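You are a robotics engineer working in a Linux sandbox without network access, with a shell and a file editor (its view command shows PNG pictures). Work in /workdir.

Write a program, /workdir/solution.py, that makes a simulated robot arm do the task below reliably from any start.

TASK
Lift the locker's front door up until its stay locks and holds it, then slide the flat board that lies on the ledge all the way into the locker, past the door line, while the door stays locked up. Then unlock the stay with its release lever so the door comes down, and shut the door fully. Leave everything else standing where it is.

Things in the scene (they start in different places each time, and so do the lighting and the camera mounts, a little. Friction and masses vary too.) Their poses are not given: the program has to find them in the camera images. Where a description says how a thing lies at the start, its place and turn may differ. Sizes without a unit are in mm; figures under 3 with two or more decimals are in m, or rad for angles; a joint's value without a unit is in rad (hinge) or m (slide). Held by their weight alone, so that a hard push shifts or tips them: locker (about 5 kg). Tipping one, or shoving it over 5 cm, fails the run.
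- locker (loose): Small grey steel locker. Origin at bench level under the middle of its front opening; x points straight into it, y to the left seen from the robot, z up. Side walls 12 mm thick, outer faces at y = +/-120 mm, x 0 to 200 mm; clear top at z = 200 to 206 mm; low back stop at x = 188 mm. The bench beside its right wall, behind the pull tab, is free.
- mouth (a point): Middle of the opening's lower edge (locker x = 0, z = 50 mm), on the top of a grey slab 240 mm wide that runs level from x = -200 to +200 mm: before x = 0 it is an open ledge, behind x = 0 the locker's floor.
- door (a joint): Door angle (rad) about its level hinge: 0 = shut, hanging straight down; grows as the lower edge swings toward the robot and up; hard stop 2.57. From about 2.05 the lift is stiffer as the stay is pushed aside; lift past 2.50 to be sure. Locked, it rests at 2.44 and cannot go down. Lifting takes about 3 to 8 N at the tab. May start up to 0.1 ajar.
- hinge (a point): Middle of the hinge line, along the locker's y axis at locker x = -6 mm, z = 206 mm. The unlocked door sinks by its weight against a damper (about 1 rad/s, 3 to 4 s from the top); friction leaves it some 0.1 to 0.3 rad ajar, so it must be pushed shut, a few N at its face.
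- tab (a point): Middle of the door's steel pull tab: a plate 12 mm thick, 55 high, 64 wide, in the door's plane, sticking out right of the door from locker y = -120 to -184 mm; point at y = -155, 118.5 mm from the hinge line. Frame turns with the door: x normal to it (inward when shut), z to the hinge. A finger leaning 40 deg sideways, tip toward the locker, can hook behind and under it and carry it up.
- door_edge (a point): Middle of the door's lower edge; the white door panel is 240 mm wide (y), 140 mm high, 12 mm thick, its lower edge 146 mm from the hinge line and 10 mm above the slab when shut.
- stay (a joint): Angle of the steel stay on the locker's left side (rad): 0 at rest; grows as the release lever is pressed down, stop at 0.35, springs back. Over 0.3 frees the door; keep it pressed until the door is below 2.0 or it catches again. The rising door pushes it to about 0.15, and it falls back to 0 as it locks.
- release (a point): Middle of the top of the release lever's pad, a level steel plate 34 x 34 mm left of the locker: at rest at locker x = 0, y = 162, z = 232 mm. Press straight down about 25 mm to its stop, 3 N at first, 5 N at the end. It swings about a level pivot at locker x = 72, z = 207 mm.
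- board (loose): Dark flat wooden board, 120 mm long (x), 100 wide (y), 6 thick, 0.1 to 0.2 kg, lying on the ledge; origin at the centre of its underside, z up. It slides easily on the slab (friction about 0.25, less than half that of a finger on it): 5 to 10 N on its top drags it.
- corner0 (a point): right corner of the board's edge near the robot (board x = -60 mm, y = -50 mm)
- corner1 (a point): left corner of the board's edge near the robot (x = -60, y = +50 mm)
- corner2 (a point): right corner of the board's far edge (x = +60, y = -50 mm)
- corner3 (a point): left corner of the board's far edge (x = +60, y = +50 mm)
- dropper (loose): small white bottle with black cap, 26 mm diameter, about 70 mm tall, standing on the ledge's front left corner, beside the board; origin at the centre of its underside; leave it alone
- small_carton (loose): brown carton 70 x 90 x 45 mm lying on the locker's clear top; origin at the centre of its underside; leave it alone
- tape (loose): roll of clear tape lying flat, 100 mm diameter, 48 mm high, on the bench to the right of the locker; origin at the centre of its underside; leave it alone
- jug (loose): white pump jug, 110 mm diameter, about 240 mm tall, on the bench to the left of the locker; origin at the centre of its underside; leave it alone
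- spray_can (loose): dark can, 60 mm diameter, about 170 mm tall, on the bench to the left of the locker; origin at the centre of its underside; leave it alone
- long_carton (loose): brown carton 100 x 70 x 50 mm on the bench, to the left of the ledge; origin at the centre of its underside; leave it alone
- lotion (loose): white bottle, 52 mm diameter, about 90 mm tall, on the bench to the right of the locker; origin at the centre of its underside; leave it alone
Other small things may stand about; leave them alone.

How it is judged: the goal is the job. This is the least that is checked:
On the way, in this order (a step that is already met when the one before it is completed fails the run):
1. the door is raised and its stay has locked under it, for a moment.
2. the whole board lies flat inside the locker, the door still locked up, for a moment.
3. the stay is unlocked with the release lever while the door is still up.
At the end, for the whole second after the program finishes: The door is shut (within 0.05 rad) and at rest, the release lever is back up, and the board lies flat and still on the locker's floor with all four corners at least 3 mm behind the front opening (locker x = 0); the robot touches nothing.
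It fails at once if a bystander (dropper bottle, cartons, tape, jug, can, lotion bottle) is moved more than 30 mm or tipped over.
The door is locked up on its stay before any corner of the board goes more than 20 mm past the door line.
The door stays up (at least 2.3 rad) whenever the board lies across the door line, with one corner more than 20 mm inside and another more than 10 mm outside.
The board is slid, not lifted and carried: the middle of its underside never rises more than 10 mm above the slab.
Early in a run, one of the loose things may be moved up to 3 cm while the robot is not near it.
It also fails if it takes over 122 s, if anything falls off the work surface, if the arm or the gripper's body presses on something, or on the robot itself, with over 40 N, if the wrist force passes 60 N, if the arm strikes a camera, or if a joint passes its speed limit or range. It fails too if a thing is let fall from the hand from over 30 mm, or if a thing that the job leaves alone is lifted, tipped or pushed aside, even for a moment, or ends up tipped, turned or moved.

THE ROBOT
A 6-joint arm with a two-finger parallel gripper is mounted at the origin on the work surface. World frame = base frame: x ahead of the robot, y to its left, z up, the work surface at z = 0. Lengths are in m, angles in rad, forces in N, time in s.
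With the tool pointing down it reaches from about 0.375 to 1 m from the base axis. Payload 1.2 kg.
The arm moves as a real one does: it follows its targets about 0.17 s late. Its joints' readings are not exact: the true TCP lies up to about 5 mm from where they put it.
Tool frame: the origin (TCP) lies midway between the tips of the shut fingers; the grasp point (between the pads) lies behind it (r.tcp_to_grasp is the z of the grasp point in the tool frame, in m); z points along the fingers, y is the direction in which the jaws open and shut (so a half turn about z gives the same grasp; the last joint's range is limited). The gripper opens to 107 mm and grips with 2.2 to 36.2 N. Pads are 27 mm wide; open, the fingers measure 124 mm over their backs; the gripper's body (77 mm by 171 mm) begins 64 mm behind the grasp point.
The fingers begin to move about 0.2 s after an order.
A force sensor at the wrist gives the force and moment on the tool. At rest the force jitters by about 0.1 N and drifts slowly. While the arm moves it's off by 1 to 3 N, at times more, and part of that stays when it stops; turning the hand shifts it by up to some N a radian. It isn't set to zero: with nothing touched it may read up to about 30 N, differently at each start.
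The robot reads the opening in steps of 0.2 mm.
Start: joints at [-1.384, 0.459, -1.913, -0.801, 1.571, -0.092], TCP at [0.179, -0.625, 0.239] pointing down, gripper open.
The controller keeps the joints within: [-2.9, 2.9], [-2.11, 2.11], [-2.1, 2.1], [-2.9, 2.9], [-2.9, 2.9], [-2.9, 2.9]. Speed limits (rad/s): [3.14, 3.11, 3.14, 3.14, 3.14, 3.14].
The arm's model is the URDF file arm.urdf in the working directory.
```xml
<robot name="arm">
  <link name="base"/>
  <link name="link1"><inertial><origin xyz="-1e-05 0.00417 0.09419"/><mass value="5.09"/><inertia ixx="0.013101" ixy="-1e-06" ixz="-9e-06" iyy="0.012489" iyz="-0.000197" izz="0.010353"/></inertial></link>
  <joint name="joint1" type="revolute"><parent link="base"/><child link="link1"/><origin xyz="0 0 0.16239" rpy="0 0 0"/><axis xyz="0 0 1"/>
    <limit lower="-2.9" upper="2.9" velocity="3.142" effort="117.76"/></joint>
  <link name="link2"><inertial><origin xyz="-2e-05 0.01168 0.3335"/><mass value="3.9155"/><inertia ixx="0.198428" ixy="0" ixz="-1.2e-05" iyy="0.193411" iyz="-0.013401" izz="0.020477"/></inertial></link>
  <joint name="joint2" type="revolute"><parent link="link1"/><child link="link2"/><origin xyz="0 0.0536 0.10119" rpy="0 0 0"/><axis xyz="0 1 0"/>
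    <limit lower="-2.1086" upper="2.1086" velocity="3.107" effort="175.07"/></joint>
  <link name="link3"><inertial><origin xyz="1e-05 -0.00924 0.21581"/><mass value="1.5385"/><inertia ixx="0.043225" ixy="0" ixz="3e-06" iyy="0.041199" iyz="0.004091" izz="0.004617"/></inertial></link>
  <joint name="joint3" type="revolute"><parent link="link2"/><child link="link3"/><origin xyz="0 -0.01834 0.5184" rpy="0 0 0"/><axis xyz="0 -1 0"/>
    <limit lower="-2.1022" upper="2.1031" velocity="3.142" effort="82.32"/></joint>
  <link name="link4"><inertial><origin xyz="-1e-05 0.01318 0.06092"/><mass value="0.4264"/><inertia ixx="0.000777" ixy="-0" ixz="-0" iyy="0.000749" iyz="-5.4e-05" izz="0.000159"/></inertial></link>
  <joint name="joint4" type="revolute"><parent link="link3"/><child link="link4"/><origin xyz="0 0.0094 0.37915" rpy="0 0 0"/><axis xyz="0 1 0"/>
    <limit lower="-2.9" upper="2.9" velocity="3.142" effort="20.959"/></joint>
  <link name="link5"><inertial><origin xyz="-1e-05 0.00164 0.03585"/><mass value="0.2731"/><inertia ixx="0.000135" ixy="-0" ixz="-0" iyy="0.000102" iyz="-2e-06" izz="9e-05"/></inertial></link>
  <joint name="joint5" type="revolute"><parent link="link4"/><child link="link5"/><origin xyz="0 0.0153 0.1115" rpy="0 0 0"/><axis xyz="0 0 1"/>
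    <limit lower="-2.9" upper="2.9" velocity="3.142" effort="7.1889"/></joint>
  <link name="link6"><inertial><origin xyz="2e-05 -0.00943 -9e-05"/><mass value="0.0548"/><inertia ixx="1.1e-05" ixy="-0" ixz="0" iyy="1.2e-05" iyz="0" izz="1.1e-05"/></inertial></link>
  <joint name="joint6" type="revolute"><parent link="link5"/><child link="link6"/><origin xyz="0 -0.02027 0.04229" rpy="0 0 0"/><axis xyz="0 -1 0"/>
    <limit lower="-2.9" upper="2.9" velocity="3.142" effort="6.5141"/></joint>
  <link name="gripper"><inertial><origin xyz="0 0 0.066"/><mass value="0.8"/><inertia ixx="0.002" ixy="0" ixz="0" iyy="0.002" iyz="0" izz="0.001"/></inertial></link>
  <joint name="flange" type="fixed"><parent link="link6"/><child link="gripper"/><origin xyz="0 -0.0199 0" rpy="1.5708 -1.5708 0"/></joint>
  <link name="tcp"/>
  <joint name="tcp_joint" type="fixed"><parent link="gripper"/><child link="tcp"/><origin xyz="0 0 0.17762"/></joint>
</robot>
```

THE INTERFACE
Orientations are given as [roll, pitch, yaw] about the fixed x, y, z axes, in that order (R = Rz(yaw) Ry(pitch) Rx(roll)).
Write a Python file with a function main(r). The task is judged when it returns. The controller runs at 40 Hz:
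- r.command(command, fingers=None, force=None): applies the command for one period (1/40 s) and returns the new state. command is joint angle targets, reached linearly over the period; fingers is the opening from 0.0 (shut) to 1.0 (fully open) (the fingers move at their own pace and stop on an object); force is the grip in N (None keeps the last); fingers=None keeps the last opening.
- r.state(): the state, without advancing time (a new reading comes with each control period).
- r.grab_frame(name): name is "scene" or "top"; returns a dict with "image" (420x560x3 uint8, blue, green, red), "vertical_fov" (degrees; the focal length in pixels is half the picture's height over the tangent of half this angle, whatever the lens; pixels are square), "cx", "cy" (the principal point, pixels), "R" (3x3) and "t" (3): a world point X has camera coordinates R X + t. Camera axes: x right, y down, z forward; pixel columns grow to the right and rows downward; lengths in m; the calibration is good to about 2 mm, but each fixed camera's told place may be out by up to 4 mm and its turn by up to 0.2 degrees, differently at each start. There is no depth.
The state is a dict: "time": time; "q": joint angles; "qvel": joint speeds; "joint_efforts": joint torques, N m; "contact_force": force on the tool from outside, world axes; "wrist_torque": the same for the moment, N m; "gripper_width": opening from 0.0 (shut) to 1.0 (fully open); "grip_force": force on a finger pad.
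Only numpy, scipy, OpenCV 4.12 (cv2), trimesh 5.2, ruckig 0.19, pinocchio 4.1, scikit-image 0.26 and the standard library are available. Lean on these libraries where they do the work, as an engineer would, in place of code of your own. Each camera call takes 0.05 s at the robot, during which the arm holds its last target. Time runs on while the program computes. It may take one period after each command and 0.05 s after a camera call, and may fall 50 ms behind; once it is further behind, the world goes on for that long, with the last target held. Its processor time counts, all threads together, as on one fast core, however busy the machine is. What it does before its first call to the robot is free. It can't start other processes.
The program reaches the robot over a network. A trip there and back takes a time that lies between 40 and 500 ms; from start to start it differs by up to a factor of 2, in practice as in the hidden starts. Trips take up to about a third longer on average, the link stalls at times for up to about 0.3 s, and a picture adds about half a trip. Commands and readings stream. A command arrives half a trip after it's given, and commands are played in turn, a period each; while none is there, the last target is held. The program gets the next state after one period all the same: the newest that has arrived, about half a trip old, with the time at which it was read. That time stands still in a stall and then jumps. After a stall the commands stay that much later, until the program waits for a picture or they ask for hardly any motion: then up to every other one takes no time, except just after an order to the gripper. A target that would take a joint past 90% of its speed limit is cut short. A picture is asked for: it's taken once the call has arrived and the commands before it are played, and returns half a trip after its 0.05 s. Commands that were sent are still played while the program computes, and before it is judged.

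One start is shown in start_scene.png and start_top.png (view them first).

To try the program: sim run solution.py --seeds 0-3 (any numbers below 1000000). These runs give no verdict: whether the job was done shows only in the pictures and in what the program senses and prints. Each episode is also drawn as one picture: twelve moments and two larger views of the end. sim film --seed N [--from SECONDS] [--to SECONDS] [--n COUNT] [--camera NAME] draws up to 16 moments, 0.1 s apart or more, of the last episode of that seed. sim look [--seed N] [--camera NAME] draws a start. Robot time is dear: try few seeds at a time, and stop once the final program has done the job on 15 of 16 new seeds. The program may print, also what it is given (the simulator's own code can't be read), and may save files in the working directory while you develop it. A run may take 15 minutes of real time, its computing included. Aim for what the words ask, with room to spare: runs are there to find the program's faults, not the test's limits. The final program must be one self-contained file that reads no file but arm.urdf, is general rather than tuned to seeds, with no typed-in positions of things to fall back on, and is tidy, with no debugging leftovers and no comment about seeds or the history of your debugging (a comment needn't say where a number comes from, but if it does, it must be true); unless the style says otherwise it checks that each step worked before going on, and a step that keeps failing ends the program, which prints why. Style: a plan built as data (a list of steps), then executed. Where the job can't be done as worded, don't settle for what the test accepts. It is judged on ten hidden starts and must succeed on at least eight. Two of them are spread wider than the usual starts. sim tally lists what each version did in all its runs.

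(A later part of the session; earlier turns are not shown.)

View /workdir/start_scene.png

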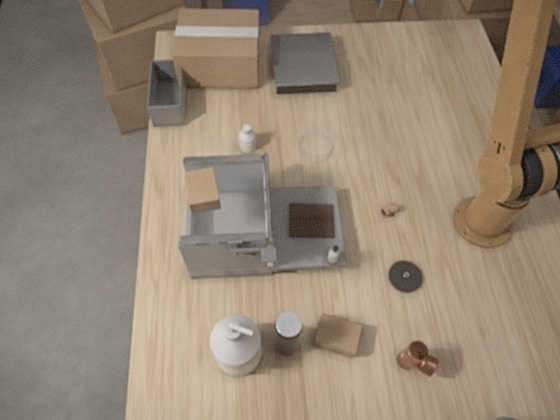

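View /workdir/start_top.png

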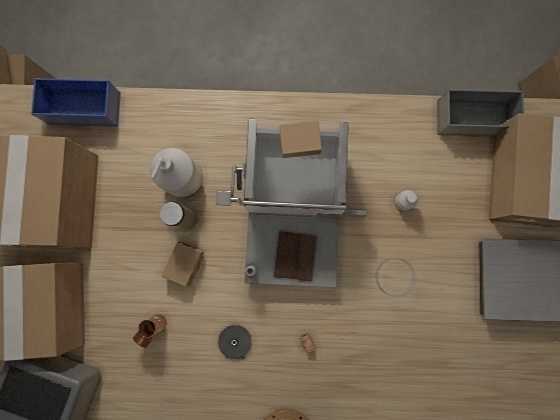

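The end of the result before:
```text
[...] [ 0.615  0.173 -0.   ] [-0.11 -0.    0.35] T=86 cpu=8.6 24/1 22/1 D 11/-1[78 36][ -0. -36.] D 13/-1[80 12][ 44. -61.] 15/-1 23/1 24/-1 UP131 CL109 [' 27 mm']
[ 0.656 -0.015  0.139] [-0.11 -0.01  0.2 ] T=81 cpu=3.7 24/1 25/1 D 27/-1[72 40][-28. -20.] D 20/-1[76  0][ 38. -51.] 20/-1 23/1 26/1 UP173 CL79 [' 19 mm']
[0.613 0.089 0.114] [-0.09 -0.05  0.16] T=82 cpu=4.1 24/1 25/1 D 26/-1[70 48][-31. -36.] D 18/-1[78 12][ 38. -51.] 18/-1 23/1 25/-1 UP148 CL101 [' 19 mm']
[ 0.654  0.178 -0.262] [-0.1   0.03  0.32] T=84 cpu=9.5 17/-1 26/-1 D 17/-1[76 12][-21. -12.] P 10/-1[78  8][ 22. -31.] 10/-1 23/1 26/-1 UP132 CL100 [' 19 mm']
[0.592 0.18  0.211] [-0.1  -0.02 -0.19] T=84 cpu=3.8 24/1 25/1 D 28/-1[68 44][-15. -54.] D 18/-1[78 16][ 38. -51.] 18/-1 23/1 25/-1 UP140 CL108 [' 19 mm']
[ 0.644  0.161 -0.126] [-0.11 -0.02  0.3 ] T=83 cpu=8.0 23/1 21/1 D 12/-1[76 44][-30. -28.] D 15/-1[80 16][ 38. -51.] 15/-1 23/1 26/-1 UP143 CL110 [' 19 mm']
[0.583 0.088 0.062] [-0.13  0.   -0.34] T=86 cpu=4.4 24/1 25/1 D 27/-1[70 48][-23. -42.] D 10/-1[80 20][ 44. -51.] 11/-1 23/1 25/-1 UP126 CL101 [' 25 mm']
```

```bash
cd /workdir && sim run solution.py --seeds 200-203 | grep -v "done: \(find\|confirm\|take\)"
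```

```text
seed 200: ran (85.99 s, 6.62 s of it while the program computed)
  peaks (forces smoothed over 0.04 s; joint_speed as a share of its limit): {'wrist_N': 13.2, 'joint_speed': 0.57}
  printed:
     18.6 s  done: lift the door onto its stay
     40.9 s  done: draw the board into the opening
     52.9 s  done: slide the board all the way in
     71.1 s  done: press the release lever
     84.0 s  done: push the door shut
    Finished: door at -0.020 rad, board 19 mm behind the door line.
seed 201: ran (82.76 s, 3.67 s of it while the program computed)
  peaks (forces smoothed over 0.04 s; joint_speed as a share of its limit): {'wrist_N': 13.35, 'joint_speed': 0.57}
  printed:
     18.4 s  done: lift the door onto its stay
     36.5 s  done: draw the board into the opening
     49.5 s  done: slide the board all the way in
     67.3 s  done: press the release lever
     80.8 s  done: push the door shut
    Finished: door at 0.004 rad, board 22 mm behind the door line.
seed 202: ran (82.14 s, 3.27 s of it while the program computed)
  peaks (forces smoothed over 0.04 s; joint_speed as a share of its limit): {'wrist_N': 18.71, 'joint_speed': 0.58}
  printed:
     19.8 s  done: lift the door onto its stay
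     38.6 s  done: draw the board into the opening
     50.5 s  done: slide the board all the way in
     68.5 s  done: press the release lever
     79.8 s  done: push the door shut
    Finished: door at -0.008 rad, board 11 mm behind the door line.
seed 203: ran (88.3 s, 6.28 s of it while the program computed)
  peaks (forces smoothed over 0.04 s; joint_speed as a share of its limit): {'wrist_N': 14.47, 'joint_speed': 0.57}
  printed:
     19.4 s  done: lift the door onto its stay
     41.1 s  done: draw the board into the opening
     54.5 s  done: slide the board all the way in
     72.8 s  done: press the release lever
     86.0 s  done: push the door shut
    Finished: door at -0.012 rad, board 21 mm behind the door line.
seed 200 drawn, picture: /workdir/pics/film_41_200.png
seed 201 drawn, picture: /workdir/pics/film_41_201.png
seed 202 drawn, picture: /workdir/pics/film_41_202.png
seed 203 drawn, picture: /workdir/pics/film_41_203.png
4 run
```

```bash
cd /workdir && sim run solution.py --seeds 204-207 | grep -v "done: "; python -c "
import cv2,glob,numpy as np
I=[cv2.imread(glob.glob(f'pics/film_*_{s}.png')[0])[675:,:600] for s in range(200,208)]
I=[cv2.resize(i[60:340,140:440],None,fx=1.6,fy=1.6,interpolation=cv2.INTER_CUBIC) for i in I]
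cv2.imwrite('pics/z.png',np.vstack([np.hstack(I[:4]),np.hstack(I[4:])]))"
```

View /workdir/pics/z.png

```text
seed 204: ran (88.76 s, 5.71 s of it while the program computed)
  peaks (forces smoothed over 0.04 s; joint_speed as a share of its limit): {'wrist_N': 14.52, 'joint_speed': 0.58}
  printed:
    Finished: door at 0.000 rad, board 21 mm behind the door line.
seed 205: ran (85.78 s, 4.54 s of it while the program computed)
  peaks (forces smoothed over 0.04 s; joint_speed as a share of its limit): {'wrist_N': 14.95, 'joint_speed': 0.57}
  printed:
    Finished: door at 0.004 rad, board 16 mm behind the door line.
seed 206: ran (85.06 s, 4.92 s of it while the program computed)
  peaks (forces smoothed over 0.04 s; joint_speed as a share of its limit): {'wrist_N': 13.8, 'joint_speed': 0.57}
  printed:
    Finished: door at -0.016 rad, board 22 mm behind the door line.
seed 207: ran (88.32 s, 4.8 s of it while the program computed)
  peaks (forces smoothed over 0.04 s; joint_speed as a share of its limit): {'wrist_N': 19.54, 'joint_speed': 0.58}
  printed:
    Finished: door at -0.004 rad, board 19 mm behind the door line.
seed 204 drawn, picture: /workdir/pics/film_45_204.png
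seed 205 drawn, picture: /workdir/pics/film_45_205.png
seed 206 drawn, picture: /workdir/pics/film_45_206.png
seed 207 drawn, picture: /workdir/pics/film_45_207.png
4 run
```

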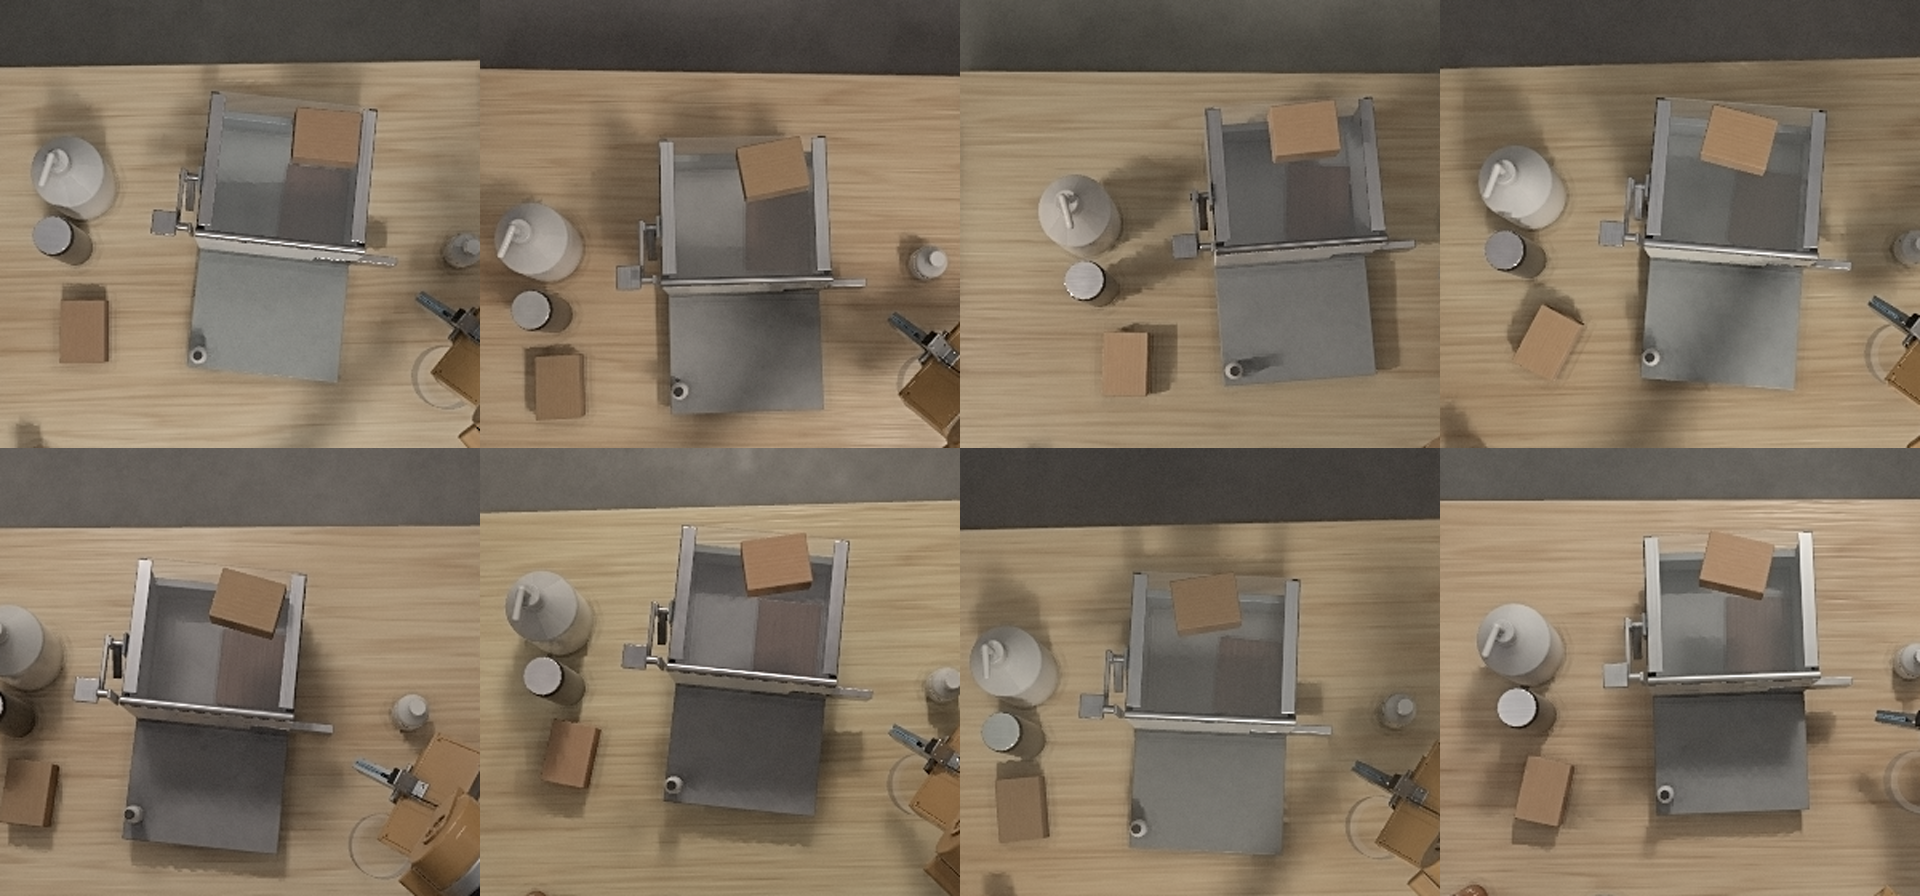

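```bash
cd /workdir && sim run solution.py --seeds 208-211 | grep -v "done: "
```

```text
seed 208: ran (91.91 s, 7.33 s of it while the program computed)
  peaks (forces smoothed over 0.04 s; joint_speed as a share of its limit): {'wrist_N': 14.43, 'joint_speed': 0.58}
  printed:
    Finished: door at 0.008 rad, board 18 mm behind the door line.
seed 209: ran (102.34 s, 7.74 s of it while the program computed)
  peaks (forces smoothed over 0.04 s; joint_speed as a share of its limit): {'wrist_N': 16.45, 'joint_speed': 0.57}
  printed:
    Finished: door at -0.016 rad, board 16 mm behind the door line.
seed 210: ran (85.14 s, 4.04 s of it while the program computed)
  peaks (forces smoothed over 0.04 s; joint_speed as a share of its limit): {'wrist_N': 18.26, 'joint_speed': 0.57}
  printed:
    Finished: door at -0.012 rad, board 16 mm behind the door line.
seed 211: ran (98.36 s, 4.33 s of it while the program computed)
  peaks (forces smoothed over 0.04 s; joint_speed as a share of its limit): {'wrist_N': 15.28, 'joint_speed': 0.58}
  printed:
    Try 1 of 3 to slide the board all the way in failed: the board's rearmost corner is only at x = 7 mm.
    Finished: door at -0.024 rad, board 19 mm behind the door line.
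seed 208 drawn, picture: /workdir/pics/film_49_208.png
seed 209 drawn, picture: /workdir/pics/film_49_209.png
seed 210 drawn, picture: /workdir/pics/film_49_210.png
seed 211 drawn, picture: /workdir/pics/film_49_211.png
4 run
```

```bash
cd /workdir && sim run solution.py --seeds 212-215 | grep -v "done: "; python -c "
import cv2,glob,numpy as np
I=[cv2.imread(glob.glob(f'pics/film_*_{s}.png')[0])[675:,:600] for s in range(208,216)]
I=[cv2.resize(i[50:330,130:450],None,fx=1.5,fy=1.5,interpolation=cv2.INTER_CUBIC) for i in I]
cv2.imwrite('pics/z.png',np.vstack([np.hstack(I[:4]),np.hstack(I[4:])]))"; sim tally
```

View /workdir/pics/z.png

```text
seed 212: ran (85.53 s, 4.17 s of it while the program computed)
  peaks (forces smoothed over 0.04 s; joint_speed as a share of its limit): {'wrist_N': 18.53, 'joint_speed': 0.57}
  printed:
    Finished: door at -0.004 rad, board 16 mm behind the door line.
seed 213: ran (89.06 s, 4.39 s of it while the program computed)
  peaks (forces smoothed over 0.04 s; joint_speed as a share of its limit): {'wrist_N': 14.74, 'joint_speed': 0.58}
  printed:
    Finished: door at -0.008 rad, board 18 mm behind the door line.
seed 214: ran (82.29 s, 3.7 s of it while the program computed)
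  peaks (forces smoothed over 0.04 s; joint_speed as a share of its limit): {'wrist_N': 14.61, 'joint_speed': 0.57}
  printed:
    Finished: door at 0.016 rad, board 12 mm behind the door line.
seed 215: ran (77.7 s, 3.02 s of it while the program computed)
  peaks (forces smoothed over 0.04 s; joint_speed as a share of its limit): {'wrist_N': 15.7, 'joint_speed': 0.57}
  printed:
    Finished: door at 0.004 rad, board 17 mm behind the door line.
seed 212 drawn, picture: /workdir/pics/film_53_212.png
seed 213 drawn, picture: /workdir/pics/film_53_213.png
seed 214 drawn, picture: /workdir/pics/film_53_214.png
seed 215 drawn, picture: /workdir/pics/film_53_215.png
4 run
version 1, dev/grab.py: 1 runs, on seeds 0; peak wrist force 0 N, highest fall 0 mm, largest shift of a thing to be left alone 0 mm
version 2, dev/grab.py: 17 runs, on seeds 0-15,100; peak wrist force 0 N, highest fall 0 mm, largest shift of a thing to be left alone 0 mm
version 3, dev/probe.py: 1 runs, on seeds 0; peak wrist force 1 N, highest fall 0 mm, largest shift of a thing to be left alone 0 mm
version 4, dev/rec.py: 11 runs, on seeds 0,3-11,15; peak wrist force 18 N, highest fall 0 mm, largest shift of a thing to be left alone 1 mm
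version 5, solution.py: 4 runs, on seeds 100-103; peak wrist force 19 N, highest fall 0 mm, largest shift of a thing to be left alone 1 mm
version 6, dev/rec.py: 3 runs, on seeds 100-101; peak wrist force 19 N, highest fall 0 mm, largest shift of a thing to be left alone 0 mm
version 7, solution.py as it stands: 16 runs, on seeds 200-215; peak wrist force 20 N, highest fall 0 mm, largest shift of a thing to be left alone 1 mm
```

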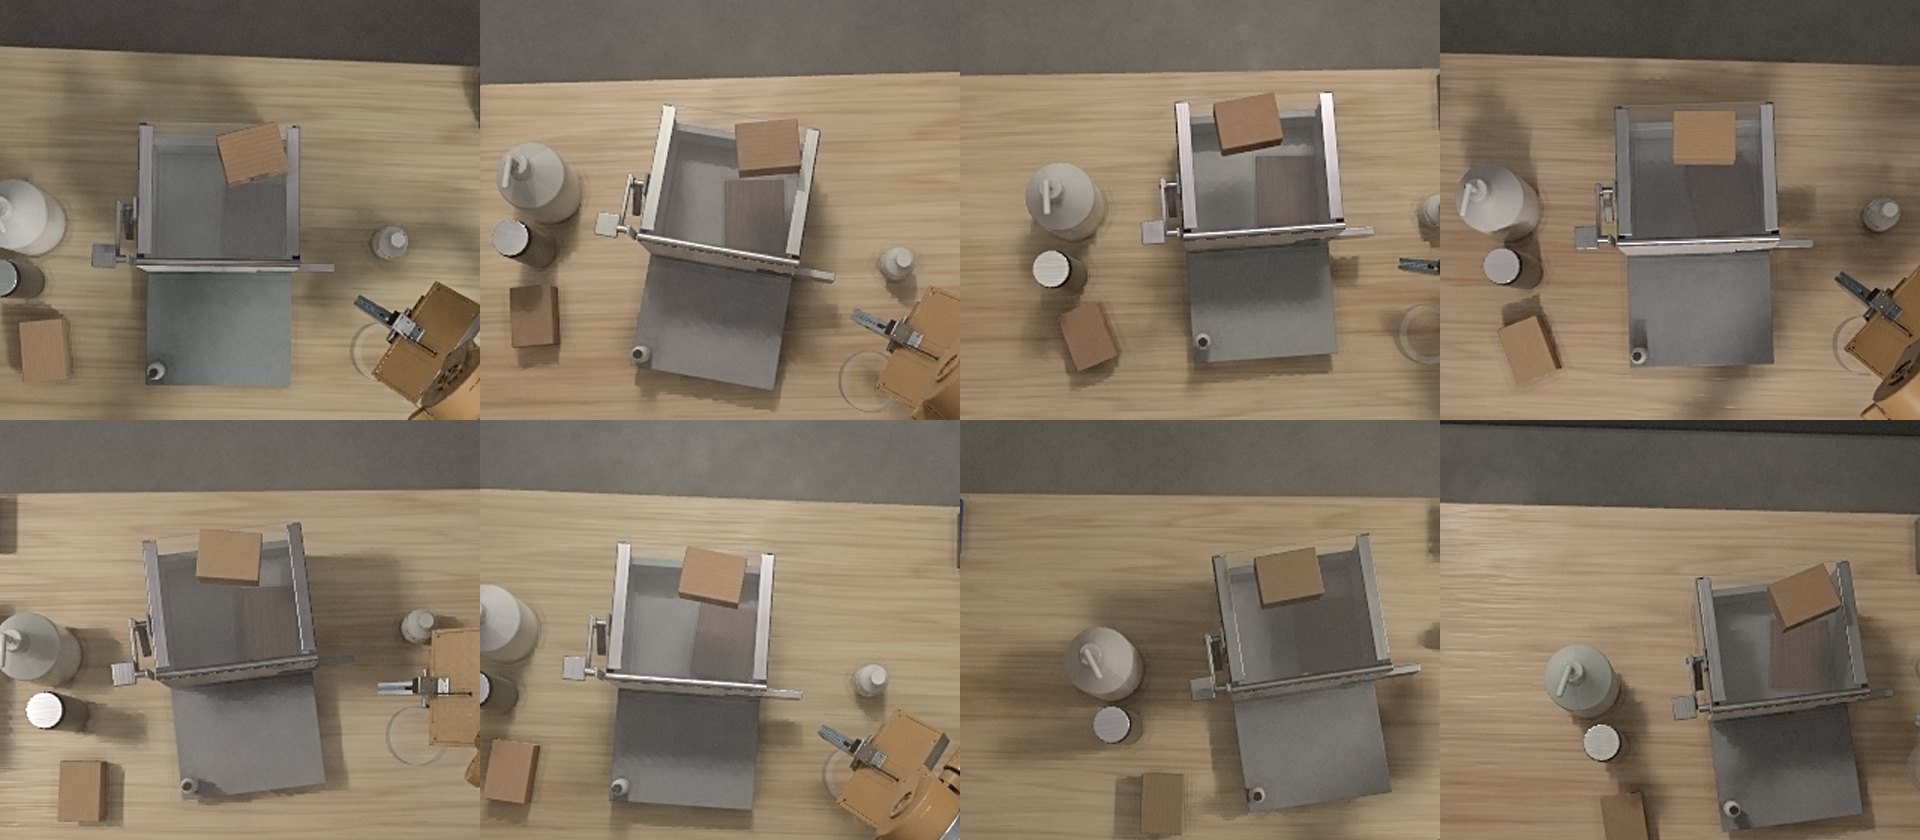

